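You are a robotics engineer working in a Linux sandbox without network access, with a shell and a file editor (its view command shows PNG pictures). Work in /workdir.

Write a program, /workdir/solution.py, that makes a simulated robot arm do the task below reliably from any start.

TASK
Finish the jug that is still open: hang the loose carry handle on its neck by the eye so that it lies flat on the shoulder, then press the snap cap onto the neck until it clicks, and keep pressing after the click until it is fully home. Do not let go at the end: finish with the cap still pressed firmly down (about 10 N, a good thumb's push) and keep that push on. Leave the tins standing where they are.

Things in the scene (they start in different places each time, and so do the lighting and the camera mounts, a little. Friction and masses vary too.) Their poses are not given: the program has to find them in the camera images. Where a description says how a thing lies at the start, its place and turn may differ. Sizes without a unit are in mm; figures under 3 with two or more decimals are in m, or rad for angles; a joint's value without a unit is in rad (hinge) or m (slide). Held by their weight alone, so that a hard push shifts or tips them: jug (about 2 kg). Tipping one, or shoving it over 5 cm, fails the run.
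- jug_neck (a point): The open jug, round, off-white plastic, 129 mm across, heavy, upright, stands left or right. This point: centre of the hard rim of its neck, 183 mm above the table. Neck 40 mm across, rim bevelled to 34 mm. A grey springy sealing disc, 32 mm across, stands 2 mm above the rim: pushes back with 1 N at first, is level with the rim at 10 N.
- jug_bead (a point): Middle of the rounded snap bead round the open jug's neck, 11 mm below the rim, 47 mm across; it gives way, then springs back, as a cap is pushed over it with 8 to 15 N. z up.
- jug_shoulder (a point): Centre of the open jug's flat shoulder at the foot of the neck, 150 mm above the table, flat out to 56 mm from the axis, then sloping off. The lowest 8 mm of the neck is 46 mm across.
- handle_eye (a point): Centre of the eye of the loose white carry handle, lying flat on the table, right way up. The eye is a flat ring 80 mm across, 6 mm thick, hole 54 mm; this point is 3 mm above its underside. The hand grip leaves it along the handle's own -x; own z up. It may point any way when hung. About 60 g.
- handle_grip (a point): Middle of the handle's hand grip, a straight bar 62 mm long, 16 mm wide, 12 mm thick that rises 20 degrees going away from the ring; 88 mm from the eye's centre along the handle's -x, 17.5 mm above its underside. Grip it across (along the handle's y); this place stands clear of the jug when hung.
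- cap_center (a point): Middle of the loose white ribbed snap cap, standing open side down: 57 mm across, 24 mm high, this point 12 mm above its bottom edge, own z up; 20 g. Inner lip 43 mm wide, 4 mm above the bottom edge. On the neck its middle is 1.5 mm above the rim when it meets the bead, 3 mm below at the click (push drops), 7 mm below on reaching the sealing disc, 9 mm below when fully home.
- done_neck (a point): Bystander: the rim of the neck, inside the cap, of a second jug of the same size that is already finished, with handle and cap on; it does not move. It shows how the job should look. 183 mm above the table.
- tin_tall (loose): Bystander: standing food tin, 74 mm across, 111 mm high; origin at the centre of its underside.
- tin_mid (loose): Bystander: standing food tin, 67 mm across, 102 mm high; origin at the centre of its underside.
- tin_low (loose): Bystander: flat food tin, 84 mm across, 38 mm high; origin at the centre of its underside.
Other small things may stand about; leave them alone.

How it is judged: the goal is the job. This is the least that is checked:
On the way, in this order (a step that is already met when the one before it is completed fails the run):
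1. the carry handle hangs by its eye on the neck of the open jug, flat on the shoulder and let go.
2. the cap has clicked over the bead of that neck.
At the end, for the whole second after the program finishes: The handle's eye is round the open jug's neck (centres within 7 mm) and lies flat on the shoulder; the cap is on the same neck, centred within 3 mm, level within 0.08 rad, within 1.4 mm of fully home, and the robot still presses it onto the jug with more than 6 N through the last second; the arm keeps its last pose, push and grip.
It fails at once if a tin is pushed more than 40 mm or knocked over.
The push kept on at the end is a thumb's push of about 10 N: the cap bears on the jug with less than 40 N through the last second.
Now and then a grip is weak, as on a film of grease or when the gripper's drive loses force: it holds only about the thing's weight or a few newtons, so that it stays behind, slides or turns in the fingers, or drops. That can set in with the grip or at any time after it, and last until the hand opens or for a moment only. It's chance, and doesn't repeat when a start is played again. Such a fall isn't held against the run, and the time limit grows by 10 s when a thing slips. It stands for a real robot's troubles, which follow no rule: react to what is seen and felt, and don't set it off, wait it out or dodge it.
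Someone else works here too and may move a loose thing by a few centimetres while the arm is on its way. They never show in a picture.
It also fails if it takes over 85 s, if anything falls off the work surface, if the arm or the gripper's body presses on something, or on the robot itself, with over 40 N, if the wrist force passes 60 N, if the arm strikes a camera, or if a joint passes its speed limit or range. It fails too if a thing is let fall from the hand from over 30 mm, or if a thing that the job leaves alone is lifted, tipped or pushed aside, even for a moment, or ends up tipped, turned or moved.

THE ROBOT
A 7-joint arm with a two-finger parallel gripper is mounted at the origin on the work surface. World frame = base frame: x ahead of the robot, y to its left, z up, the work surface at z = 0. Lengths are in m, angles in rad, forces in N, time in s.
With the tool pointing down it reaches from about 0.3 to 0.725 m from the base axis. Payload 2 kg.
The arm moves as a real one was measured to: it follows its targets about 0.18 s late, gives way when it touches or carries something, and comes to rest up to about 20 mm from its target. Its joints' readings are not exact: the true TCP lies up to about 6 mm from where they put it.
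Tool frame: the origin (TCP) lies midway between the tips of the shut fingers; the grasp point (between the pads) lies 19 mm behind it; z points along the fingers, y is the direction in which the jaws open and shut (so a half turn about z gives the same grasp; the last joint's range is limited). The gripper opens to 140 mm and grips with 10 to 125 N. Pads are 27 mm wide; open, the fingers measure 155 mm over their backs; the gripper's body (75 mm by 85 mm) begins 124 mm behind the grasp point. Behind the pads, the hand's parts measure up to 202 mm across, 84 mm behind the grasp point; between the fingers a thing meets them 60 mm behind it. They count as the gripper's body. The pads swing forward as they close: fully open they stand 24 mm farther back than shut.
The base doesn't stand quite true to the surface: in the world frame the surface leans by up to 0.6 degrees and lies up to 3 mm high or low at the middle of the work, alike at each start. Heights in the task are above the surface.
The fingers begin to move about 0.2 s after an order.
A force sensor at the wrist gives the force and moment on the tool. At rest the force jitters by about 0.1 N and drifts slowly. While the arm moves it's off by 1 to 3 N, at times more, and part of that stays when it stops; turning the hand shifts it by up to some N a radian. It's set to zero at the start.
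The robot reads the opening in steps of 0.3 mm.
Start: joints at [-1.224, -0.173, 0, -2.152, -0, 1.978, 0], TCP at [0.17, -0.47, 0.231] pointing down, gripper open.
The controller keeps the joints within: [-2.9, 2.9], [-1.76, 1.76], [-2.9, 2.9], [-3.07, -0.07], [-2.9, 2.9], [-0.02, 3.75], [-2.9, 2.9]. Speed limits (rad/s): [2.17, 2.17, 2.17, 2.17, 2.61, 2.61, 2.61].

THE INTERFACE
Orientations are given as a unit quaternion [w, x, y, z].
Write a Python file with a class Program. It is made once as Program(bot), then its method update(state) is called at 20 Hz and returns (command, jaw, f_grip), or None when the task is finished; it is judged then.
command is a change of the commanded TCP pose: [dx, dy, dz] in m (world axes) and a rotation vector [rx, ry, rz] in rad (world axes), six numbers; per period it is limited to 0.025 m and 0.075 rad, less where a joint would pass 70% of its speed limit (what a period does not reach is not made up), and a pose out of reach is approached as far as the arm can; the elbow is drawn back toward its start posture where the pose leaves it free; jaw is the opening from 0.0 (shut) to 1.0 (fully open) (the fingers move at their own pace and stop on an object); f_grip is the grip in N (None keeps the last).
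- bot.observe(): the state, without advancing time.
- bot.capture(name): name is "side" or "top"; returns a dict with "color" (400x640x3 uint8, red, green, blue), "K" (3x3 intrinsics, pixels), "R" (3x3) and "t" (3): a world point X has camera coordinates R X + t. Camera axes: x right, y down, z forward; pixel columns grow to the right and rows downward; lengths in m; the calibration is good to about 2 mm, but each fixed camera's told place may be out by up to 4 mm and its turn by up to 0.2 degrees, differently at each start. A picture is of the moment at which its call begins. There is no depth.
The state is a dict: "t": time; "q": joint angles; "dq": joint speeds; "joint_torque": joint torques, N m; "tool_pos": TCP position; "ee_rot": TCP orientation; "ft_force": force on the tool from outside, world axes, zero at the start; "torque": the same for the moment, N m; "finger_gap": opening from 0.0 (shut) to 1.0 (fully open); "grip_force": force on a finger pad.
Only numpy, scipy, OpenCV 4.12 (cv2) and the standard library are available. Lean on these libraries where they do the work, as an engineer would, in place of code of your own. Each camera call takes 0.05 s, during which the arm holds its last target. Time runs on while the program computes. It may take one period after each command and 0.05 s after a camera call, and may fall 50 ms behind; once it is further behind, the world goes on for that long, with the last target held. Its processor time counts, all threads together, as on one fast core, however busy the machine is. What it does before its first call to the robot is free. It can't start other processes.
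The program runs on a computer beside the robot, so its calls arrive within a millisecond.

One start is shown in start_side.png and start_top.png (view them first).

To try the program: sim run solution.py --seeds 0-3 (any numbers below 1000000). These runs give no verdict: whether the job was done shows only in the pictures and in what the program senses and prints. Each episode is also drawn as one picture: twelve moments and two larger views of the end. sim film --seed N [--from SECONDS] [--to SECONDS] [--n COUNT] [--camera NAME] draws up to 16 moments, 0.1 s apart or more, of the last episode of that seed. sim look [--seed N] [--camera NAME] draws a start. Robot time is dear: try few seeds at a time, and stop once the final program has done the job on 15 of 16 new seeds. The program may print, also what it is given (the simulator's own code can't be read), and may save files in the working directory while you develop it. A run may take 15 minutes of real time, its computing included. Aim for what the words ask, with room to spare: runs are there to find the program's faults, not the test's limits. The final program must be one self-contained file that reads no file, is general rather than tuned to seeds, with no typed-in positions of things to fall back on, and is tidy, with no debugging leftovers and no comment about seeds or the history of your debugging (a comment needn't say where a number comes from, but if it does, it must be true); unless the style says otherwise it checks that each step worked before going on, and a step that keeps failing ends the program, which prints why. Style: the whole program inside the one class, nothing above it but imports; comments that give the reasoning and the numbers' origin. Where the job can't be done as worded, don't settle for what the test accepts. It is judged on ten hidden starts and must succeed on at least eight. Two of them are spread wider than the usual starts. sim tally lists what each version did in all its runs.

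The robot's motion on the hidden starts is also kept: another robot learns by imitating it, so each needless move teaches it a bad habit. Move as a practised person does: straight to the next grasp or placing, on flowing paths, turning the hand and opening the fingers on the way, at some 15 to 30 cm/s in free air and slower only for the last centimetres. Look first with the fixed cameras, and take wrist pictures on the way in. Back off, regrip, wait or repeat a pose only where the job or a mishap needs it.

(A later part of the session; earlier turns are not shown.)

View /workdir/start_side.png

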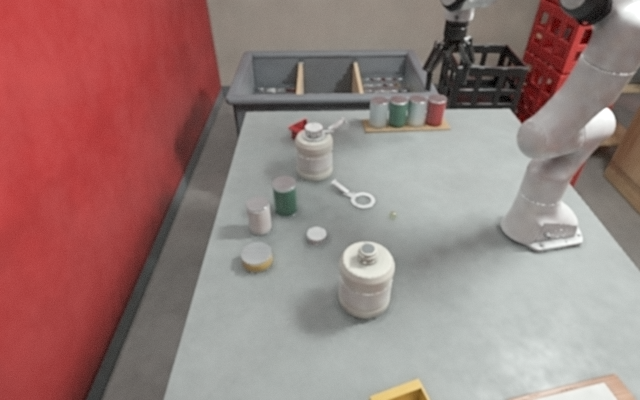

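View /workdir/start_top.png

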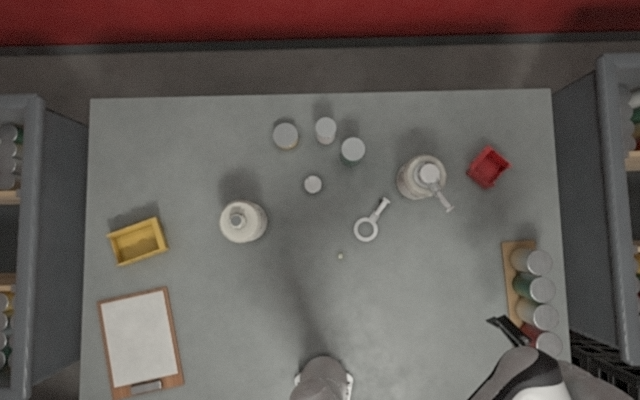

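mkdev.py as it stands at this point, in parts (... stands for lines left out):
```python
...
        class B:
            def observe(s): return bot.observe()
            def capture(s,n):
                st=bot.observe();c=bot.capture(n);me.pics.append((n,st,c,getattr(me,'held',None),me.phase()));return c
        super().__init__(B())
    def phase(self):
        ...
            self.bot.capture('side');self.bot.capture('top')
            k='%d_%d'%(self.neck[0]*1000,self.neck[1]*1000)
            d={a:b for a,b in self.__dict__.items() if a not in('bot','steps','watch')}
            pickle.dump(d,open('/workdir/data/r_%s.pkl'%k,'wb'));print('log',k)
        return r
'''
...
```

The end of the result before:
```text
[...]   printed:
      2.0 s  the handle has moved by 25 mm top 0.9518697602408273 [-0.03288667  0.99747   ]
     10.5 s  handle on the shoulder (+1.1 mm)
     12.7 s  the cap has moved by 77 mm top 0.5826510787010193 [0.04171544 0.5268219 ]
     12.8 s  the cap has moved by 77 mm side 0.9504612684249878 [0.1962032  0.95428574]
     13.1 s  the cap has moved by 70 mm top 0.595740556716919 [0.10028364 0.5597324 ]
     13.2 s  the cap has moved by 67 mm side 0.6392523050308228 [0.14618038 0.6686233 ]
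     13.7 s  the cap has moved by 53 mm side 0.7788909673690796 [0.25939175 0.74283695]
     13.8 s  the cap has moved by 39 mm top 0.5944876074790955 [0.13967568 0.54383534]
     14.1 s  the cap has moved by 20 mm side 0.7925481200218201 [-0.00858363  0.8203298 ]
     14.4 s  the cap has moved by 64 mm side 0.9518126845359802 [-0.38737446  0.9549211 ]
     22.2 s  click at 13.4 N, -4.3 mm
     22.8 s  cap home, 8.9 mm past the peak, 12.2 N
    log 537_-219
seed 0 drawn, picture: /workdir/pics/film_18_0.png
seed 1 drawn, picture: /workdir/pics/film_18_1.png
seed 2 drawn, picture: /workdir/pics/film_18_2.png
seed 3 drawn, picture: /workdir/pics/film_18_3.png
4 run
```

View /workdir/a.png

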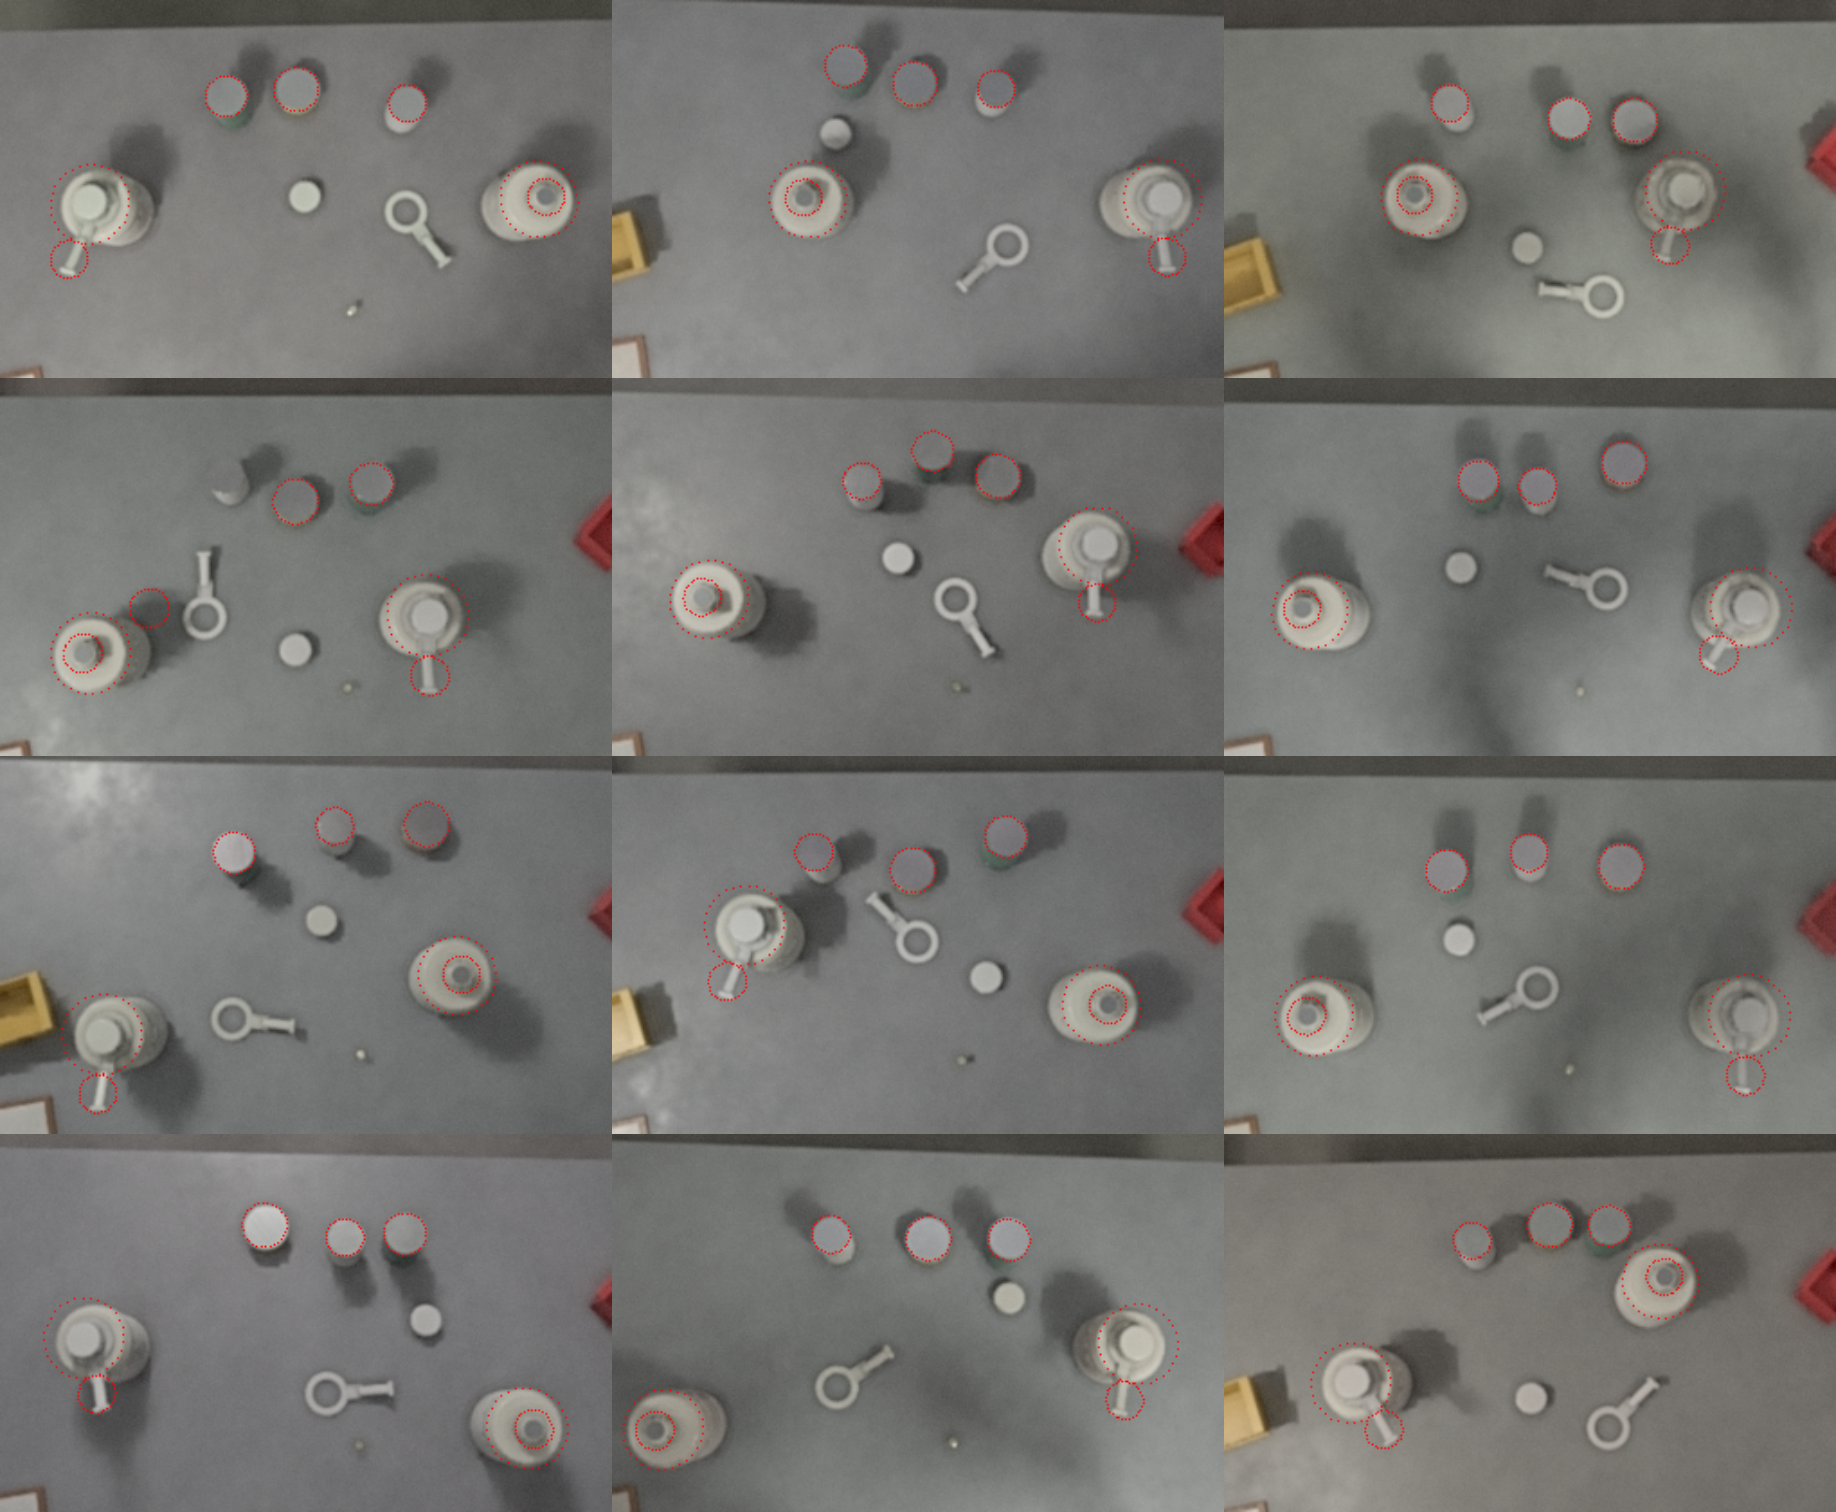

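```bash
cd /workdir; sed -i "s/me.pics.append((n,st,c,/me.pics.append((n,st,dict(c,color=cv2.imencode('.jpg',c['color'],[1,95])[1]),/" mkdev.py
cat > an.py <<'E'
import pickle,sys,numpy as np,cv2
from solution import Program
np.set_printoptions(precision=1,suppress=True,linewidth=220)
def load(k):
    d=pickle.load(open('data/r_%s.pkl'%k,'rb'))
    for p in d['pics']:
        if p[2]['color'].ndim<3:p[2]['color']=cv2.imdecode(p[2]['color'],1)
    return d
def prog(d,p):
    class B:
        observe=lambda s:p[1]
        capture=lambda s,n:p[2]
    P=Program(B());P.shift=d['shift'];P.obstacles=d['obstacles'];P.neck=d['neck'];return P
if __name__=='__main__':
    d=load(sys.argv[1])
    if sys.argv[2]=='tr':
        for t,c,r,h,s in d['tr']:print('%.2f %s %.2f'%(t,c,r),h[0]*1000,'%.3f'%np.arctan2(-h[1][2,0],h[1][2,2]),s*1000)
    elif sys.argv[2]=='pic':
        a,b=map(float,sys.argv[3:5]);out=[]
        ps=[p for p in d['pics'] if a<=p[1]['t']<=b];ps=ps[::max(1,-(-len(ps)//28))]
        for p in ps:
            P=prog(d,p);v=P.picture(p[0],'neck');pos,turn=P.hand()
            pr=lambda X:(lambda q:q[...,:2]/q[...,2:])(X@v['matrix'][:,:3].T+v['matrix'][:,3])
            held=p[3] if 'hang' in p[4] or 'fit' in p[4] else None
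            u=pr(pos+(turn@held[0]*.7 if held else np.array([0,0,-.03])))
            im=cv2.resize(cv2.getRectSubPix(np.ascontiguousarray(p[2]['color'][:,:,::-1]),(68,68),tuple(u)),None,fx=4,fy=4,interpolation=cv2.INTER_CUBIC)
            im=np.clip(im*(220/np.percentile(im,99)),0,255).astype(np.uint8)
            if held:
                o=P.handle_outline if 'hang' in p[4] else getattr(P,'held_cap_outline',P.cap_outline)
                for w in pr(pos+(o[:,:3]@held[1].T+held[0])@turn.T):cv2.circle(im,tuple(np.round((w-u+34)*4-.5).astype(int).tolist()),1,(0,0,255),-1)
            cv2.putText(im,'%.2f'%p[1]['t'],(2,14),0,.5,(0,255,255));out.append(im)
        out+=[out[0]*0]*(-len(out)%7)
        cv2.imwrite(sys.argv[5] if len(sys.argv)>5 else 'a.png',np.vstack([np.hstack(out[i:i+7]) for i in range(0,len(out),7)]))
    else:
        a,b,n=map(float,sys.argv[2:5])
        for l in [l for l in d['L'] if a<=l['st']['t']<=b][::int(n)]:
            st=l['st'];P=prog(d,(0,st,0));pos,turn=P.hand()
            from scipy.spatial.transform import Rotation as R
            e=R.from_matrix(P.spin(*l['exp'][3:])@turn.T).as_rotvec()
            print('%.2f'%st['t'],l['ph'][-18:],'p',pos*1000,'ref-p',(l['ref'][:3]-pos)*1000,'e',(l['exp'][:3]-pos)*1000,np.round(e*1000).astype(int),'trim',l['trim'][:3]*1000,'F',st['ft_force']-l['zero'][:3],'g %.0f %.0f'%(st['finger_gap']*140,st['grip_force']))
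E
python3 an.py 537_-219 0 12 2; python3 an.py 537_-219 18 25 2; python3 an.py 537_-219 tr; python3 an.py 537_-219 pic 4 11
```

View /workdir/a.png

```text
0.00 andle/grasp/travel p [ 170.  -470.2  229.5] ref-p [ 1.   2.1 -0.5] e [0. 0. 0.] [-3 -1  0] trim [0. 0. 0.] F [0. 0. 0.] g 140 0
0.20 andle/grasp/travel p [ 169.9 -470.2  229.5] ref-p [ 4.8 10.  -2.4] e [ 1.2  2.4 -0.6] [-3 -1 12] trim [ 0.2  0.3 -0.1] F [ 0.  -0.1  0. ] g 140 0
0.30 andle/grasp/travel p [ 170.6 -469.6  229.1] ref-p [10.5 22.2 -5. ] e [ 3.1  7.  -1.4] [-4 -1 29] trim [ 0.5  1.  -0.2] F [-0.8 -0.  -0.3] g 140 0
0.40 andle/grasp/travel p [ 174.1 -467.4  227.4] ref-p [15.7 37.8 -7.6] e [ 4.2 14.3 -2. ] [-3 -1 46] trim [ 0.8  1.9 -0.4] F [-0.8 -1.  -0.2] g 118 0
0.50 andle/grasp/travel p [ 180.6 -459.7  224. ] ref-p [20.2 52.9 -9.6] e [ 4.6 20.7 -1.9] [-4 -3 59] trim [ 1.   2.9 -0.5] F [-1.5 -2.3  0.3] g 93 0
0.60 andle/grasp/travel p [ 190.  -445.2  219.4] ref-p [ 22.9  63.3 -11. ] e [ 4.3 25.  -1.9] [-6 -7 69] trim [ 1.1  3.7 -0.5] F [-1.1 -0.2  0.7] g 68 0
0.70 andle/grasp/travel p [ 202.3 -424.4  214.4] ref-p [ 22.7  67.4 -12. ] e [ 2.5 25.8 -2. ] [ -8 -10  71] trim [ 1.2  4.4 -0.6] F [-0.3 -0.1  0.2] g 56 0
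0.80 andle/grasp/travel p [ 216.4 -398.9  209.2] ref-p [ 20.8  66.8 -12.8] e [-0.3 23.5 -2.4] [ -9 -11  67] trim [ 1.2  5.1 -0.6] F [-0.8  0.3 -1.7] g 56 0
0.90 andle/grasp/travel p [ 230.2 -371.3  204.1] ref-p [ 19.1  64.1 -13.7] e [-2.4 19.9 -3. ] [ -9 -12  62] trim [ 1.2  5.6 -0.7] F [ 0.2  1.5 -0.9] g 56 0
1.00 andle/grasp/travel p [ 242.7 -343.6  198.7] ref-p [ 18.7  61.2 -14.4] e [-3.  16.6 -3.6] [ -8 -13  59] trim [ 1.1  6.  -0.8] F [-0.7  0.9 -0.5] g 56 0
1.10 andle/grasp/travel p [ 254.3 -316.3  192.9] ref-p [ 19.2  58.8 -14.7] e [-2.6 13.9 -3.7] [ -7 -13  56] trim [ 1.   6.4 -0.9] F [-0.   0.6 -0.9] g 56 0
1.20 andle/grasp/travel p [ 265.5 -289.6  186.8] ref-p [ 20.1  57.  -14.7] e [-1.8 12.  -3.7] [ -5 -12  55] trim [ 1.   6.7 -1. ] F [-1.   0.1 -0.5] g 56 0
1.30 andle/grasp/travel p [ 276.6 -263.4  180.4] ref-p [ 21.1  55.6 -14.5] e [-0.8 10.6 -3.4] [ -4 -12  53] trim [ 1.   6.9 -1.1] F [-1.2 -0.5 -0.2] g 56 0
1.40 andle/grasp/travel p [ 288.  -237.4  174. ] ref-p [ 21.9  54.5 -14.3] e [-0.1  9.5 -3.1] [ -2 -11  52] trim [ 1.   7.2 -1.1] F [-1.1 -0.4 -0.4] g 56 0
1.50 andle/grasp/travel p [ 299.4 -211.6  167.7] ref-p [ 22.6  53.6 -14.2] e [ 0.6  8.5 -2.9] [  0 -10  52] trim [ 1.   7.4 -1.2] F [-2.1  0.2 -1.4] g 56 0
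1.60 andle/grasp/travel p [ 310.9 -186.   161.3] ref-p [ 23.2  52.9 -14.2] e [ 1.3  7.8 -2.8] [ 2 -8 51] trim [ 1.   7.6 -1.3] F [-2.1 -0.8  1.7] g 56 0
1.70 andle/grasp/travel p [ 322.4 -160.6  155.1] ref-p [ 23.8  52.4 -14.4] e [ 1.9  7.3 -2.9] [ 4 -6 50] trim [ 1.   7.8 -1.4] F [-0.6  0.   1.3] g 56 0
1.80 andle/grasp/travel p [ 333.2 -135.3  149.4] ref-p [ 25.1  52.  -15.3] e [ 3.1  6.9 -3.6] [ 7 -2 49] trim [ 1.1  7.9 -1.4] F [-1.2 -0.8 -0.1] g 56 0
1.90 andle/grasp/travel p [ 342.5 -109.4  143. ] ref-p [ 27.9  50.9 -15.6] e [ 5.9  5.8 -3.7] [ 8 -1 48] trim [ 1.2  8.1 -1.5] F [-1.6 -1.1 -1.3] g 56 0
2.00 andle/grasp/travel p [351.7 -84.  135. ] ref-p [ 30.8  50.4 -14.5] e [ 8.9  5.3 -2.3] [ 8 -2 47] trim [ 1.4  8.2 -1.6] F [-2.4  0.2  0.7] g 56 0
2.15 andle/grasp/travel p [367.8 -48.3 122.9] ref-p [23.2 46.1 -9.5] e [8.5 4.8 0.6] [12  4 31] trim [ 1.7  8.4 -1.6] F [-2.4  0.7 -0.1] g 56 0
2.25 andle/grasp/travel p [377.  -28.1 117.3] ref-p [ 21.5  56.6 -11.2] e [7.4 8.7 0.3] [12  6 40] trim [ 1.9  8.5 -1.6] F [-1.2 -0.9  0.3] g 56 0
2.40 andle/grasp/travel p [389.4   4.7 110.6] ref-p [ 16.6  49.4 -11.5] e [ 4.7  9.3 -1.1] [12 10 30] trim [ 2.1  8.9 -1.6] F [-2.2 -1.1  1.3] g 56 0
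2.55 andle/grasp/travel p [403.4  39.2 107.3] ref-p [ 10.2  35.7 -15.1] e [-0.1  4.9 -5.8] [ 9 21 19] trim [ 2.1  9.2 -1.8] F [-2.5 -0.6  0.5] g 56 0
2.65 andle/grasp/travel p [410.1  60.6 104.4] ref-p [ 10.6  31.  -19.3] e [-0.9  0.6 -8.3] [ 4 23 21] trim [ 2.1  9.3 -2.2] F [-0.8 -0.1 -1.3] g 56 0
2.80 andle/grasp/travel p [418.3  87.2  97.5] ref-p [  8.2  16.9 -20.4] e [-1.1 -5.3 -9.3] [-3 23  7] trim [ 2.   8.9 -2.9] F [-1.6 -0.8 -0.5] g 56 0
2.95 andle/grasp/travel p [425.7 105.   88.6] ref-p [  4.3   6.2 -21.2] e [-1.7 -7.3 -9.5] [-5 20 -7] trim [ 1.9  8.3 -3.8] F [-2.1 -1.1 -0.5] g 56 0
3.05 andle/grasp/travel p [429.7 114.   81.6] ref-p [  1.   -1.5 -23.5] e [-2.7 -9.5 -9.4] [ -6  17 -16] trim [ 1.6  7.2 -4.9] F [-2.1 -1.6 -0. ] g 56 0
3.20 handle/grasp/lower p [432.3 121.7  67.8] ref-p [ -1.6  -9.2 -14.8] e [ -3.1 -12.2  -4.9] [ -6   9 -29] trim [ 1.   5.2 -6. ] F [0.5 0.1 0.2] g 56 0
3.35 handle/grasp/lower p [427.3 121.2  51.3] ref-p [ 3.4 -8.8 -4.3] e [ 2.9 -9.9  4. ] [ -6 -15 -28] trim [ 1.1  3.3 -5.8] F [-0.3 -0.4 -0.7] g 56 0
3.45 handle/grasp/lower p [425.2 118.7  42.5] ref-p [ 5.5 -6.3  1. ] e [ 5.2 -6.8  8.3] [ -6 -26 -23] trim [ 2.   1.9 -4.4] F [-0.6  0.1 -0.1] g 56 0
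3.60 handle/grasp/lower p [425.6 114.8  34.4] ref-p [ 5.1 -2.4  7.4] e [ 5.  -2.6 11.6] [ -7 -29 -18] trim [ 3.   1.3 -2.3] F [-0.2 -0.2  0.2] g 56 0
3.75 handle/grasp/lower p [427.7 113.   32.5] ref-p [ 3.  -0.6  6.9] e [ 3.  -0.7 10.7] [ -7 -24 -17] trim [ 3.8  1.  -0.1] F [-0.2 -0.2  0.6] g 56 0
3.85 handle/grasp/lower p [430.2 113.3  33.1] ref-p [ 0.5 -1.   0.9] e [ 0.5 -1.   7.6] [ -7 -17 -18] trim [4.  0.9 1.5] F [-0.  -0.4  0.4] g 56 0
4.00 handle/grasp/lower p [430.8 114.1  32.8] ref-p [-0.1 -1.7 -4.1] e [-0.1 -1.7  3. ] [ -6 -12 -18] trim [3.9 0.6 2.2] F [ 0.3 -0.2  0.8] g 56 0
4.15 handle/grasp/lower p [429.1 114.1  29.7] ref-p [ 1.7 -1.7 -5.8] e [ 1.7 -1.7  0.5] [ -2  -9 -17] trim [4.1 0.2 2.4] F [ 0.3 -0.2  0.2] g 56 0
4.25 handle/grasp/lower p [428.  113.9  26.6] ref-p [ 2.7 -1.5 -6.9] e [ 2.7 -1.5  0.1] [  0  -8 -15] trim [ 4.6 -0.1  2.5] F [ 0.  -0.1  0.5] g 56 0
4.40 handle/grasp/lower p [427.7 113.1  21.4] ref-p [ 3.  -0.7 -5.3] e [ 3.  -0.7  0.4] [  1  -5 -11] trim [ 5.2 -0.2  2.5] F [ 0.1 -0.2  0.5] g 56 0
4.50 handle/grasp/lower p [428.  112.4  18.1] ref-p [ 2.7 -0.1 -5.3] e [ 2.7 -0.1  0.5] [ 1 -4 -9] trim [ 5.7 -0.3  2.6] F [-0.2  0.1  0.4] g 56 0
4.60 handle/grasp/lower p [428.6 111.7  14.9] ref-p [ 2.1  0.7 -5. ] e [2.1 0.7 0.5] [ 1 -3 -6] trim [ 6.1 -0.2  2.7] F [ 0.  -0.   0.7] g 56 0
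4.70 handle/grasp/lower p [429.3 111.   11.6] ref-p [ 1.5  1.4 -4.2] e [1.5 1.4 0.8] [ 1 -2 -3] trim [6.4 0.1 2.9] F [0.2 0.  0.8] g 56 0
4.80 handle/grasp/lower p [429.8 110.6   8.6] ref-p [ 0.9  1.8 -3.3] e [0.9 1.8 1.2] [ 1 -2  0] trim [6.6 0.4 3.1] F [ 0.  -0.1 -0.2] g 56 0
4.90 pick_handle/grasp p [430.  110.6   5.8] ref-p [ 0.7  1.8 -0.6] e [0.7 1.8 1.8] [ 1 -2  1] trim [6.8 0.8 3.4] F [-0.2  0.   0.2] g 56 0
5.00 pick_handle/grasp p [430.  111.2   3.5] ref-p [0.8 1.2 1.7] e [0.8 1.2 2.9] [ 0 -2  1] trim [6.9 1.  3.9] F [-0.  -0.3 -0.2] g 56 0
5.10 pick_handle/grasp p [430.8 112.3   3. ] ref-p [-0.1  0.1  2.2] e [-0.1  0.1  2.9] [ 0  1 -1] trim [7.  1.1 4.5] F [0.  0.  1.2] g 46 0
5.20 pick_handle/grasp p [433.5 113.4   4.3] ref-p [-2.8 -1.   0.9] e [-2.8 -1.   1.2] [-1  8 -1] trim [6.5 1.  4.9] F [ 0.9 -0.3  1. ] g 21 0
5.30 hang_handle/travel p [433.7 114.5   5.3] ref-p [-2.9 -2.2  6.4] e [-2.9 -2.2  0.7] [-1 10 -3] trim [6.  0.6 5. ] F [0.4 0.1 0.2] g 14 49
5.40 hang_handle/travel p [433.2 115.1   5.3] ref-p [-2.4 -3.5 18.9] e [-2.4 -2.8  5. ] [-1  9 -5] trim [5.6 0.2 5.6] F [ 0.4  0.1 -0. ] g 14 49
5.55 hang_handle/travel p [430.5 113.8   8.1] ref-p [ 0.2 -6.1 34.3] e [ 0.2 -2.3 13.2] [ 4  1 -7] trim [ 5.6 -0.1  7.1] F [ 0.3 -0.2 -1.3] g 14 49
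5.70 hang_handle/travel p [432.6 109.6  21.7] ref-p [ -1.2 -13.4  42.5] e [-1.7 -2.7 17.7] [ 10  -2 -19] trim [ 5.5 -0.4  8.6] F [-0.6  1.1 -0.3] g 14 49
5.80 hang_handle/travel p [436.  104.6  36.9] ref-p [ -3.5 -27.8  49.7] e [-4.7 -5.3 17.5] [ 14   1 -39] trim [ 5.3 -0.6  9.5] F [ 0.   0.7 -1.2] g 14 49
5.95 hang_handle/travel p [437.   91.1  64.2] ref-p [ -3.  -36.8  42.4] e [-4.8 -8.8 13. ] [ 14  -3 -56] trim [ 5.  -1.  10.2] F [0.6 0.6 0.4] g 14 49
6.10 hang_handle/travel p [437.9  70.   92.3] ref-p [ -2.5 -39.3  32.8] e [ -4.2 -10.6   7.6] [ 14   0 -59] trim [ 4.9 -1.4 10.6] F [ 0.1 -0.5  0.1] g 14 49
6.20 hang_handle/travel p [441.8  53.3 111.2] ref-p [ -4.9 -46.8  31.3] e [ -7.1 -10.9   3.1] [ 12  11 -68] trim [ 4.6 -1.8 10.7] F [-0.7 -0.4 -0. ] g 14 49
6.35 hang_handle/travel p [446.2  25.5 137.5] ref-p [ -8.  -43.4  21.4] e [-10.   -8.8  -3.5] [  9  20 -60] trim [ 4.3 -2.1 10.6] F [ 0.   1.4 -0. ] g 14 49
6.50 hang_handle/travel p [446.9  -1.7 158.1] ref-p [ -7.5 -41.   16.6] e [-9.1 -8.9 -4.8] [  5  22 -55] trim [ 3.9 -2.5 10.5] F [-0.5 -0.2  0.6] g 14 49
6.60 hang_handle/travel p [447.2 -19.2 170. ] ref-p [ -6.7 -48.7  19.9] e [ -8.6 -10.1  -4.4] [  2  24 -63] trim [ 3.6 -2.8 10.3] F [0.2 0.9 1.3] g 14 49
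6.75 hang_handle/travel p [447.3 -46.6 187.6] ref-p [ -5.4 -47.   16.7] e [ -7.3 -10.2  -4.9] [ -2  23 -54] trim [ 3.3 -3.2 10.2] F [1.  1.4 0.7] g 14 49
6.90 hang_handle/travel p [448.1 -74.6 204.4] ref-p [ -4.6 -44.8  13.8] e [ -6.6 -11.2  -4.9] [ -4  24 -49] trim [ 3.1 -3.6 10. ] F [ 0.5  0.6 -0.9] g 14 49
7.00 hang_handle/travel p [448.9 -93.6 215.1] ref-p [ -3.8 -51.1  15.7] e [ -6.2 -11.7  -5. ] [ -4  27 -56] trim [ 2.9 -3.9  9.8] F [ 1.3  1.2 -0.6] g 14 49
7.15 hang_handle/travel p [ 446.6 -123.2  230.4] ref-p [ -0.1 -44.2  10.1] e [-2.2 -9.7 -6. ] [ -4  25 -45] trim [ 2.8 -4.4  9.6] F [ 1.4  0.7 -0.9] g 14 49
7.30 hang_handle/travel p [ 444.2 -150.4  241. ] ref-p [  3.5 -37.2   5.7] e [ 1.8 -8.9 -4.9] [ -5  21 -32] trim [ 2.8 -4.8  9.3] F [ 0.4  0.3 -0.3] g 14 49
7.40 hang_handle/travel p [ 444.8 -167.1  246.5] ref-p [  4.  -37.9   1.2] e [ 2.2 -8.1 -4.9] [ -5  20 -33] trim [ 2.9 -5.2  9.1] F [-0.   1.3 -0.8] g 14 49
7.55 hang_handle/travel p [ 446.8 -190.5  252.5] ref-p [  2.6 -26.1 -15.8] e [ 1.4 -5.2 -8.2] [ -5  20 -18] trim [ 3.1 -5.7  8.5] F [ 0.7  0.6 -0.6] g 14 49
7.70 hang_handle/travel p [ 449.8 -210.   252. ] ref-p [ -0.3  -9.  -29.2] e [ -0.8   0.5 -15.9] [-3 21  9] trim [ 3.  -5.9  6.9] F [ 0.9 -0.2  1.7] g 14 49
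7.80 hang_handle/travel p [ 448.6 -218.1  242.1] ref-p [  0.9  -1.3 -30.3] e [  0.6   4.  -14. ] [-6 11 23] trim [ 3.1 -5.4  5. ] F [-0.4 -0.8  1. ] g 14 49
7.95 hang_handle/travel p [ 450.6 -224.   222.2] ref-p [ -1.2   4.6 -16.1] e [-1.2  6.6 -5.3] [-7  1 30] trim [ 2.9 -4.4  3.9] F [0.3 1.  0.1] g 14 49
8.10 hang_handle/lower p [ 451.6 -223.8  205.3] ref-p [-2.1  4.6 -5.2] e [-2.1  5.2  3.5] [-8 -7 24] trim [ 2.6 -3.4  4. ] F [ 0.7  0.4 -1.1] g 14 49
8.20 hang_handle/lower p [ 451.7 -221.7  198.8] ref-p [-2.1  2.9 -4.7] e [-2.2  2.9  5. ] [ -9 -10  18] trim [ 2.2 -2.8  4.9] F [-0.3 -0.1 -0.2] g 14 49
8.35 hang_handle/lower p [ 452.1 -218.8  193.6] ref-p [-2.4  0.  -2.4] e [-2.5 -0.   3.7] [-8 -8 11] trim [ 1.8 -2.7  5.6] F [0.3 0.2 0.4] g 14 49
8.50 hang_handle/lower p [ 451.8 -217.2  189.6] ref-p [-2.  -1.4  0.4] e [-2.2 -1.6  3.5] [-6 -5  7] trim [ 1.3 -2.9  6.3] F [ 0.1  0.1 -0. ] g 14 49
8.60 hang_handle/lower p [ 451.3 -216.6  187.8] ref-p [-1.3 -1.7  1.7] e [-1.5 -2.   3.8] [-5 -5  6] trim [ 1.  -3.3  7. ] F [ 0.2  0.3 -0.1] g 14 49
8.75 hang_handle/lower p [ 451.5 -216.3  187.3] ref-p [-1.5 -1.8  2.2] e [-1.6 -2.1  3. ] [-4 -3  4] trim [ 0.7 -3.7  7.7] F [0.  0.3 0.1] g 14 49
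8.90 hang_handle/lower p [ 451.6 -216.3  187.3] ref-p [-1.7 -1.7  2.1] e [-1.7 -1.9  2.4] [-2  0  2] trim [ 0.3 -4.1  8.2] F [ 0.1  0.2 -0.1] g 14 49
9.00 hang_handle/lower p [ 451.6 -216.6  187.3] ref-p [-1.6 -1.4  2.1] e [-1.6 -1.6  2.3] [-2  1  2] trim [-0.  -4.5  8.7] F [ 0.4  0.1 -0.1] g 14 49
9.15 hang_handle/lower p [ 451.3 -217.2  187.4] ref-p [-1.2 -0.7  0.3] e [-1.3 -0.8  2.1] [0 2 2] trim [-0.3 -4.6  9.1] F [0.2 0.1 0. ] g 14 49
9.30 hang_handle/lower p [ 451.2 -217.9  187.6] ref-p [-1.1  0.1 -5.3] e [-1.2 -0.  -0.5] [1 3 3] trim [-0.5 -4.7  9.2] F [-0.2  0.2  0. ] g 14 49
9.40 hang_handle/lower p [ 450.9 -218.3  187.6] ref-p [ -0.7   0.5 -10.9] e [-0.9  0.4 -3.5] [1 4 4] trim [-0.7 -4.6  8.7] F [0.  0.  0.5] g 14 49
9.55 hang_handle/lower p [ 449.3 -217.8  184.2] ref-p [  0.8   0.1 -12.6] e [ 0.8 -0.  -5.4] [0 1 4] trim [-0.6 -4.6  7.7] F [-0.  -0.1  0.6] g 14 49
9.70 hang_handle/lower p [ 448.6 -217.3  177.4] ref-p [  1.5  -0.4 -10.3] e [ 1.6 -0.4 -4.2] [0 1 4] trim [-0.3 -4.7  6.8] F [-0.1 -0.1  0.2] g 14 49
9.80 hang_handle/lower p [ 448.4 -217.   172.3] ref-p [ 1.8 -0.8 -9.3] e [ 1.8 -0.8 -2.7] [ 0 -1  3] trim [-0.  -4.8  6.3] F [-0.1  0.4  0.3] g 14 49
9.95 hang_handle/lower p [ 448.5 -217.2  165.4] ref-p [ 1.5 -0.7 -5.9] e [ 1.6 -0.7 -0.4] [ 0 -3  3] trim [ 0.3 -4.9  6.1] F [0.2 0.1 0.2] g 14 49
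10.10 hang_handle/lower p [ 448.6 -218.2  160.2] ref-p [ 1.5  0.3 -3.8] e [1.4 0.4 0.7] [ 1 -4  5] trim [ 0.6 -5.   6.2] F [ 0.4  0.4 -0.1] g 14 49
10.20 hang_handle/lower p [ 448.3 -219.   157.4] ref-p [ 1.9  1.1 -3.8] e [1.7 1.2 0.9] [ 1 -4  7] trim [ 0.9 -4.8  6.4] F [-0.1  0.1  0.2] g 14 49
10.35 hang_handle/lower p [ 448.4 -219.5  154.2] ref-p [ 1.7  1.6 -2.8] e [1.8 1.6 0.9] [ 3 -3  7] trim [ 1.3 -4.4  6.6] F [-0.2  0.  -0.1] g 14 49
10.50 hang_handle/let_go p [ 448.5 -219.4  152.6] ref-p [0. 0. 0.] e [0. 0. 0.] [ 3 -1  7] trim [ 1.4 -4.3  6.6] F [-1.8  0.6  4.5] g 14 49
10.60 hang_handle/let_go p [ 448.5 -219.4  152.7] ref-p [-0.1  0.  -0. ] e [-0.1  0.  -0. ] [ 4 -1  7] trim [ 1.4 -4.3  6.6] F [-1.3  0.8  3.9] g 14 49
10.70 hang_handle/let_go p [ 448.2 -220.1  152.9] ref-p [ 0.2  0.8 -0.3] e [ 0.2  0.8 -0.3] [4 0 8] trim [ 1.4 -4.2  6.6] F [0.4 0.2 0.3] g 14 49
10.80 k_cap/grasp/travel p [ 447.6 -221.4  152.9] ref-p [0.8 2.  2.2] e [ 0.8  2.  -0.3] [ 4  0 11] trim [ 1.6 -3.9  6.5] F [-0.1  0.2  0.4] g 36 0
10.90 k_cap/grasp/travel p [ 447.2 -222.2  153. ] ref-p [ 1.3  2.9 11.7] e [1.2 2.9 2. ] [ 4  0 12] trim [ 1.8 -3.4  6.7] F [ 0.1 -0.2  0.3] g 50 0
11.00 k_cap/grasp/travel p [ 449.2 -223.   155.8] ref-p [-0.6  3.7 24.4] e [-0.7  3.6  5.7] [ 7  5 10] trim [ 1.8 -2.9  7.4] F [ 0.3 -0.  -1. ] g 50 0
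11.10 k_cap/grasp/travel p [ 453.6 -223.5  165.1] ref-p [-4.6  4.7 36.5] e [-5.1  4.2  8. ] [11 14  6] trim [ 1.4 -2.5  8.1] F [ 0.3  0.1 -0.6] g 72 0
11.20 k_cap/grasp/travel p [ 455.9 -222.1  180. ] ref-p [-4.8  5.9 48.9] e [-6.9  3.3 10.2] [11 16  1] trim [ 1.  -2.3  8.7] F [ 0.6  1.2 -0.5] g 90 0
11.30 k_cap/grasp/travel p [ 456.5 -220.5  200.7] ref-p [ 2.9 14.1 54.7] e [-5.7  3.8 11.9] [11 14 -2] trim [ 0.7 -2.1  9.3] F [-0.1 -0.1 -1.7] g 90 0
11.40 k_cap/grasp/travel p [ 456.9 -218.4  227.2] ref-p [20.4 33.5 36.1] e [0.2 9.5 7.6] [10 14 -6] trim [ 0.6 -1.7  9.8] F [-0.2 -0.1 -1.5] g 90 0
11.50 k_cap/grasp/travel p [ 460.1 -212.7  255.5] ref-p [36.  50.1  1.4] e [ 9.2 18.2 -7.7] [ 12  15 -12] trim [ 1.  -0.9  9.6] F [-1.3 -1.5  2.5] g 90 0
11.60 k_cap/grasp/travel p [ 471.6 -198.3  273.1] ref-p [ 42.4  56.9 -27.5] e [ 13.   21.9 -22.4] [ 15  23 -12] trim [1.6 0.1 8.7] F [-1.5 -1.2  2.5] g 90 0
11.70 k_cap/grasp/travel p [ 489.9 -176.8  277.1] ref-p [ 41.4  56.  -44.9] e [ 11.1  20.  -30.6] [ 22  33 -14] trim [2.1 1.  7.5] F [-0.8 -0.1  3.1] g 90 0
11.80 k_cap/grasp/travel p [ 509.6 -151.2  269.3] ref-p [ 38.4  50.4 -51.8] e [  8.   14.3 -31.6] [ 24  36 -16] trim [2.4 1.6 6.2] F [-1.   0.9  1.2] g 90 0
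11.95 k_cap/grasp/travel p [ 537.8 -114.5  244.2] ref-p [ 26.7  33.3 -42.5] e [  2.6   4.7 -22.8] [ 18  32 -18] trim [2.6 2.  5.1] F [ 1.8  2.5 -0.2] g 90 0
18.00 fit_cap/travel p [ 548.1 -215.5  246.7] ref-p [ -6.8  -7.7 -26.9] e [ -1.2   5.3 -14. ] [ 4 -4 15] trim [-4.3 -0.2  5.1] F [0.6 0.1 1.4] g 54 61
18.15 fit_cap/travel p [ 543.  -228.5  237.5] ref-p [ -1.7   5.2 -24.9] e [  0.5  10.2 -14.1] [ 3  1 13] trim [-4.3  1.3  2.8] F [ 0.2 -1.6  0.6] g 54 61
18.25 fit_cap/lower p [ 539.7 -230.5  227.8] ref-p [  1.5   7.1 -21.2] e [  2.7   9.8 -10.3] [ 2 -1 12] trim [-4.   3.   0.9] F [ 0.4  0.5 -0.3] g 54 61
18.40 fit_cap/lower p [ 536.9 -225.9  210.9] ref-p [ 4.3  2.6 -9.9] e [ 4.8  3.6 -0.9] [-2 -9  5] trim [-3.2  3.8  0.5] F [-0.7  0.8 -0.5] g 54 61
18.50 fit_cap/lower p [ 536.5 -222.5  201.4] ref-p [ 4.8 -0.8 -4.7] e [ 5.  -0.3  3.6] [ -4 -14   0] trim [-2.3  3.9  0.9] F [0.7 0.1 0.1] g 54 61
18.65 fit_cap/lower p [ 537.1 -220.   190.8] ref-p [ 4.2 -3.4  3.9] e [ 4.2 -3.2  8.7] [ -5 -16  -5] trim [-1.5  3.4  2.5] F [-0.1  0.3 -0.4] g 54 61
18.75 fit_cap/lower p [ 537.4 -219.7  187.3] ref-p [ 3.8 -3.6  6.4] e [ 3.9 -3.5  9.7] [ -4 -15  -5] trim [-0.7  2.7  4.3] F [-0.1 -0.  -0.6] g 54 61
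18.90 fit_cap/lower p [ 538.5 -220.6  186.6] ref-p [ 2.8 -2.8  6.6] e [ 2.8 -2.7  8.3] [ -3 -12  -5] trim [-0.1  2.1  6. ] F [ 0.1 -0.1  0.2] g 54 61
19.00 fit_cap/lower p [ 539.7 -222.1  187. ] ref-p [ 1.6 -1.3  5.9] e [ 1.6 -1.3  7. ] [-1 -7 -3] trim [0.3 1.8 7.5] F [-0.  -0.  -0.1] g 54 61
19.15 fit_cap/lower p [ 541.2 -225.3  188.6] ref-p [0.1 2.  2.6] e [0.1 2.  4.4] [2 1 2] trim [0.3 2.1 8.5] F [ 0.2 -0.2 -0.5] g 54 61
19.25 fit_cap/lower p [ 541.3 -226.5  190.3] ref-p [-0.1  3.2  0.6] e [-0.1  3.2  1.8] [3 4 4] trim [0.3 2.7 9. ] F [-0.1 -0.6  0.5] g 54 61
19.40 fit_cap/lower p [ 541.8 -226.   191.2] ref-p [-0.5  2.7 -0.3] e [-0.5  2.7  0.1] [3 6 3] trim [0.2 3.2 9. ] F [-0.  -0.7 -0. ] g 54 61
19.50 fit_cap/lower p [ 542.4 -224.6  191.2] ref-p [-1.1  1.3 -0.3] e [-1.1  1.3 -0.1] [2 6 0] trim [0.  3.6 9. ] F [ 0.  -0.7 -0.2] g 54 61
19.65 fit_cap/lower p [ 543.5 -221.8  191.2] ref-p [-2.3 -1.6 -0.3] e [-2.3 -1.6 -0.2] [ 2  6 -5] trim [-0.4  3.4  9. ] F [ 0.2 -0.1  0.3] g 54 61
19.75 fit_cap/lower p [ 544.  -220.8  191.2] ref-p [-2.7 -2.6 -0.3] e [-2.7 -2.6 -0.3] [ 1  6 -6] trim [-0.9  2.9  8.9] F [0.1 0.  0.2] g 54 61
19.90 fit_cap/lower p [ 543.5 -221.9  191.2] ref-p [-2.2 -1.5 -0.3] e [-2.2 -1.5 -0.3] [ 1  6 -4] trim [-1.4  2.5  8.9] F [-0.   0.1  0.3] g 54 61
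20.00 fit_cap/lower p [ 542.8 -223.7  191.2] ref-p [-1.5  0.3 -0.3] e [-1.5  0.3 -0.3] [ 1  6 -1] trim [-1.7  2.5  8.8] F [-0.2  0.2  0.3] g 54 61
20.15 fit_cap/lower p [ 541.6 -226.4  191.1] ref-p [-0.4  3.  -0.3] e [-0.4  3.  -0.3] [1 6 4] trim [-1.8  3.   8.8] F [-0.4 -0.6 -0.2] g 54 61
20.25 fit_cap/lower p [ 541.2 -226.9  191.1] ref-p [ 0.1  3.5 -0.2] e [ 0.1  3.5 -0.2] [1 6 5] trim [-1.8  3.7  8.7] F [-0.1 -0.7 -0. ] g 54 61
20.40 fit_cap/lower p [ 540.5 -224.1  190.6] ref-p [ 0.8  0.8 -0.9] e [0.8 0.8 0.2] [-2  2  1] trim [-1.7  4.   8.7] F [-0.4 -0.4 -0.2] g 54 61
20.50 fit_cap/lower p [ 540.6 -221.6  190.4] ref-p [ 0.6 -1.8 -3.9] e [ 0.6 -1.8 -0.5] [-3  0 -3] trim [-1.5  3.8  8.7] F [-0.3 -0.1  0.2] g 54 61
20.65 fit_cap/lower p [ 541.5 -219.4  190.3] ref-p [-0.2 -4.  -7. ] e [-0.2 -4.  -3. ] [-4  0 -7] trim [-1.6  3.   8.2] F [ 0.1 -0.2  0.2] g 54 61
20.75 fit_cap/lower p [ 540.7 -219.1  188.9] ref-p [ 0.6 -4.2 -8.5] e [ 0.6 -4.2 -3.9] [-5 -3 -6] trim [-1.5  2.2  7.5] F [-0.1 -0.4  0.5] g 54 61
20.90 fit_cap/lower p [ 537.8 -220.7  183.5] ref-p [ 3.5 -2.6 -5.6] e [ 3.5 -2.6 -1.7] [ -7 -10  -2] trim [-0.9  1.6  7. ] F [-0.1 -0.1  0.3] g 54 61
21.00 fit_cap/lower p [ 537.  -222.7  179.9] ref-p [ 4.2 -0.6 -4.3] e [ 4.2 -0.6 -0.3] [ -7 -11   2] trim [-0.1  1.4  6.9] F [-0.1  0.1  0.1] g 54 61
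21.15 fit_cap/press p [ 538.4 -222.9  177.7] ref-p [ 2.8 -0.3 -4.5] e [ 2.8 -0.4 -0.9] [-7 -7  2] trim [-0.1  1.4  6.9] F [0.1 0.3 0.8] g 54 61
21.25 fit_cap/press p [ 538.8 -222.7  175.8] ref-p [ 2.5 -0.6 -5.1] e [ 2.5 -0.6 -1. ] [-6 -6  1] trim [-0.1  1.4  6.9] F [-0.   0.1  0.3] g 54 61
21.35 fit_cap/press p [ 539.1 -222.6  173.5] ref-p [ 2.1 -0.6 -5.3] e [ 2.2 -0.7 -1. ] [-6 -5  1] trim [-0.1  1.4  6.9] F [-0.9  1.4  4.3] g 54 61
21.45 fit_cap/press p [ 539.5 -221.7  173.2] ref-p [ 1.6 -1.3 -7.6] e [ 1.8 -1.4 -3.2] [-6 -4 -1] trim [-0.1  1.4  6.9] F [-1.3  0.7  5.2] g 54 61
21.55 fit_cap/press p [ 539.6 -221.7  173. ] ref-p [ 1.2 -1.1 -9.8] e [ 1.6 -1.3 -5.4] [-6 -4 -1] trim [-0.1  1.4  6.9] F [-1.9  1.2  7.1] g 54 61
21.65 fit_cap/press p [ 539.7 -221.7  172.7] ref-p [  0.8  -1.  -12.1] e [ 1.3 -1.2 -7.6] [-6 -3 -1] trim [-0.1  1.4  6.9] F [-2.5  1.1  8.9] g 54 62
21.75 fit_cap/press p [ 539.7 -221.7  172.5] ref-p [  0.3  -0.8 -14.3] e [ 0.9 -1.1 -9.8] [-5 -2 -1] trim [-0.1  1.4  6.9] F [-3.   1.4 11. ] g 54 62
21.85 fit_cap/press p [ 539.8 -221.7  172.2] ref-p [ -0.2  -0.6 -16.6] e [  0.5  -0.9 -12.1] [-5 -1 -1] trim [-0.1  1.4  6.9] F [-2.9  1.3 12.1] g 54 62
21.95 fit_cap/press p [ 539.7 -221.6  171.9] ref-p [ -0.6  -0.5 -18.7] e [  0.2  -0.8 -14.2] [-4  1 -1] trim [-0.1  1.4  6.9] F [-3.5  1.3 13.4] g 54 62
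22.05 fit_cap/press p [ 539.6 -221.5  171.3] ref-p [ -1.   -0.4 -20.7] e [ -0.1  -0.7 -16.1] [-4  4 -1] trim [-0.1  1.4  6.9] F [-3.2  1.4 13.2] g 54 62
22.15 fit_cap/press p [ 539.4 -221.3  169.7] ref-p [ -1.2  -0.4 -21.6] e [ -0.4  -0.7 -17. ] [-3  6 -1] trim [-0.1  1.4  6.9] F [-2.4  0.6  9.1] g 54 62
22.25 fit_cap/press p [ 539.3 -221.1  162.7] ref-p [ -1.4  -0.3 -15. ] e [ -0.7  -0.8 -12.4] [-1  9 -2] trim [-0.1  1.4  6.9] F [-12.7   4.4  55.5] g 54 67
22.35 fit_cap/press p [ 540.5 -221.6  163.1] ref-p [ -2.9   0.3 -16.1] e [ -2.3  -0.  -14.2] [ 1 14 -2] trim [-0.1  1.4  6.9] F [-1.4  0.8 10.2] g 54 62
22.45 fit_cap/press p [ 540.5 -221.6  163. ] ref-p [ -3.3   0.4 -16. ] e [ -2.6   0.2 -15. ] [ 1 14 -2] trim [-0.1  1.4  6.9] F [-2.5  0.4 12. ] g 54 62
22.55 fit_cap/press p [ 540.5 -221.6  163. ] ref-p [ -3.6   0.5 -15.8] e [ -3.    0.3 -15.4] [ 1 14 -2] trim [-0.1  1.4  6.9] F [-2.3  0.3 12.1] g 54 62
22.65 fit_cap/press p [ 540.5 -221.6  163. ] ref-p [ -4.    0.5 -15.5] e [ -3.3   0.4 -15.6] [ 1 14 -2] trim [-0.1  1.4  6.9] F [-2.4  0.3 12.4] g 54 62
22.75 fit_cap/press p [ 540.5 -221.6  163. ] ref-p [ -4.2   0.5 -15.4] e [ -3.7   0.4 -15.5] [ 1 14 -2] trim [-0.1  1.4  6.9] F [-2.4  0.5 12.2] g 54 62
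5.40 side 0.66 [86.5  4.9 -5. ] 0.001 [ 1.8  0.6  1.8  5.  19.8  4.7]
5.60 top 0.39 [86.5  4.9 -5. ] 0.001 [ 2.   0.9  2.   5.  21.4  4.7]
5.80 side 0.91 [86.2  5.1 -4.8] 0.001 [ 1.8  0.5  2.   4.9 19.7  4.4]
6.00 top 0.34 [86.2  5.1 -4.8] 0.001 [ 1.9  0.9  2.1  4.9 21.2  4.4]
6.20 side 0.97 [86.8  3.9 -3.6] 0.001 [ 1.8  0.5  1.8  4.9 18.6  4.1]
6.40 top 0.68 [87.6  4.4 -2.8] 0.002 [ 0.6  0.4  1.2  4.9 19.8  3.9]
6.60 side 0.95 [87.5  4.2 -2.2] 0.017 [ 0.8  0.6  0.9  4.8 15.1  3.8]
6.80 top 0.80 [87.2  4.6 -2.2] 0.018 [ 0.5  0.4  1.1  4.8 17.   3.7]
7.00 side 0.61 [87.3  4.3 -1.7] 0.025 [ 0.7  0.7  0.8  4.7 12.2  3.7]
7.20 top 0.83 [87.2  4.6 -1.6] 0.025 [ 0.5  0.4  1.1  4.7 14.5  3.6]
7.40 side 0.95 [87.4  4.5 -1.3] 0.026 [ 0.6  0.8  0.7  4.6 11.2  3.6]
7.60 top 0.61 [87.4  4.5 -1.3] 0.027 [ 0.6  0.6  1.   4.6 13.6  3.6]
7.80 side 0.96 [87.6  4.5 -1. ] 0.019 [ 0.6  0.9  0.7  4.5 10.1  3.6]
8.00 top 0.88 [87.3  3.8 -1.1] 0.019 [ 0.5  0.5  1.   4.5 12.7  3.5]
8.20 side 0.96 [87.3  3.8 -1.2] 0.014 [ 0.6  0.9  0.8  4.4 10.3  3.5]
8.40 top 0.82 [86.9  3.2 -1.3] 0.013 [ 0.5  0.5  1.   4.4 12.9  3.5]
8.60 side 0.96 [87.   3.2 -1.4] 0.007 [0.6 0.9 0.8 4.3 9.6 3.5]
8.80 top 0.78 [87.   3.  -1.5] 0.007 [ 0.5  0.5  1.   4.3 12.4  3.4]
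9.00 side 0.99 [86.9  2.9 -1.3] 0.006 [0.6 0.9 0.8 4.2 9.6 3.4]
9.20 top 0.82 [86.7  2.8 -1.3] 0.006 [ 0.5  0.5  1.   4.2 12.4  3.4]
9.40 side 0.96 [86.9  2.8 -1.3] 0.004 [ 0.6  0.9  0.8  4.1 10.4  3.4]
9.60 top 0.79 [86.9  3.  -1.3] 0.004 [ 0.5  0.5  1.   4.1 13.   3.4]
9.80 side 0.96 [87.1  3.  -1.3] 0.009 [0.6 0.9 0.8 4.1 9.7 3.3]
10.00 top 0.85 [86.7  3.  -1.4] 0.009 [ 0.5  0.5  1.   4.1 12.4  3.3]
10.20 side 0.66 [87.1  3.  -1.9] 0.004 [ 0.7  0.8  0.9  4.  10.3  3.3]
10.40 top 0.74 [87.   3.2 -2. ] 0.005 [ 0.5  0.5  1.1  4.  12.9  3.3]
```

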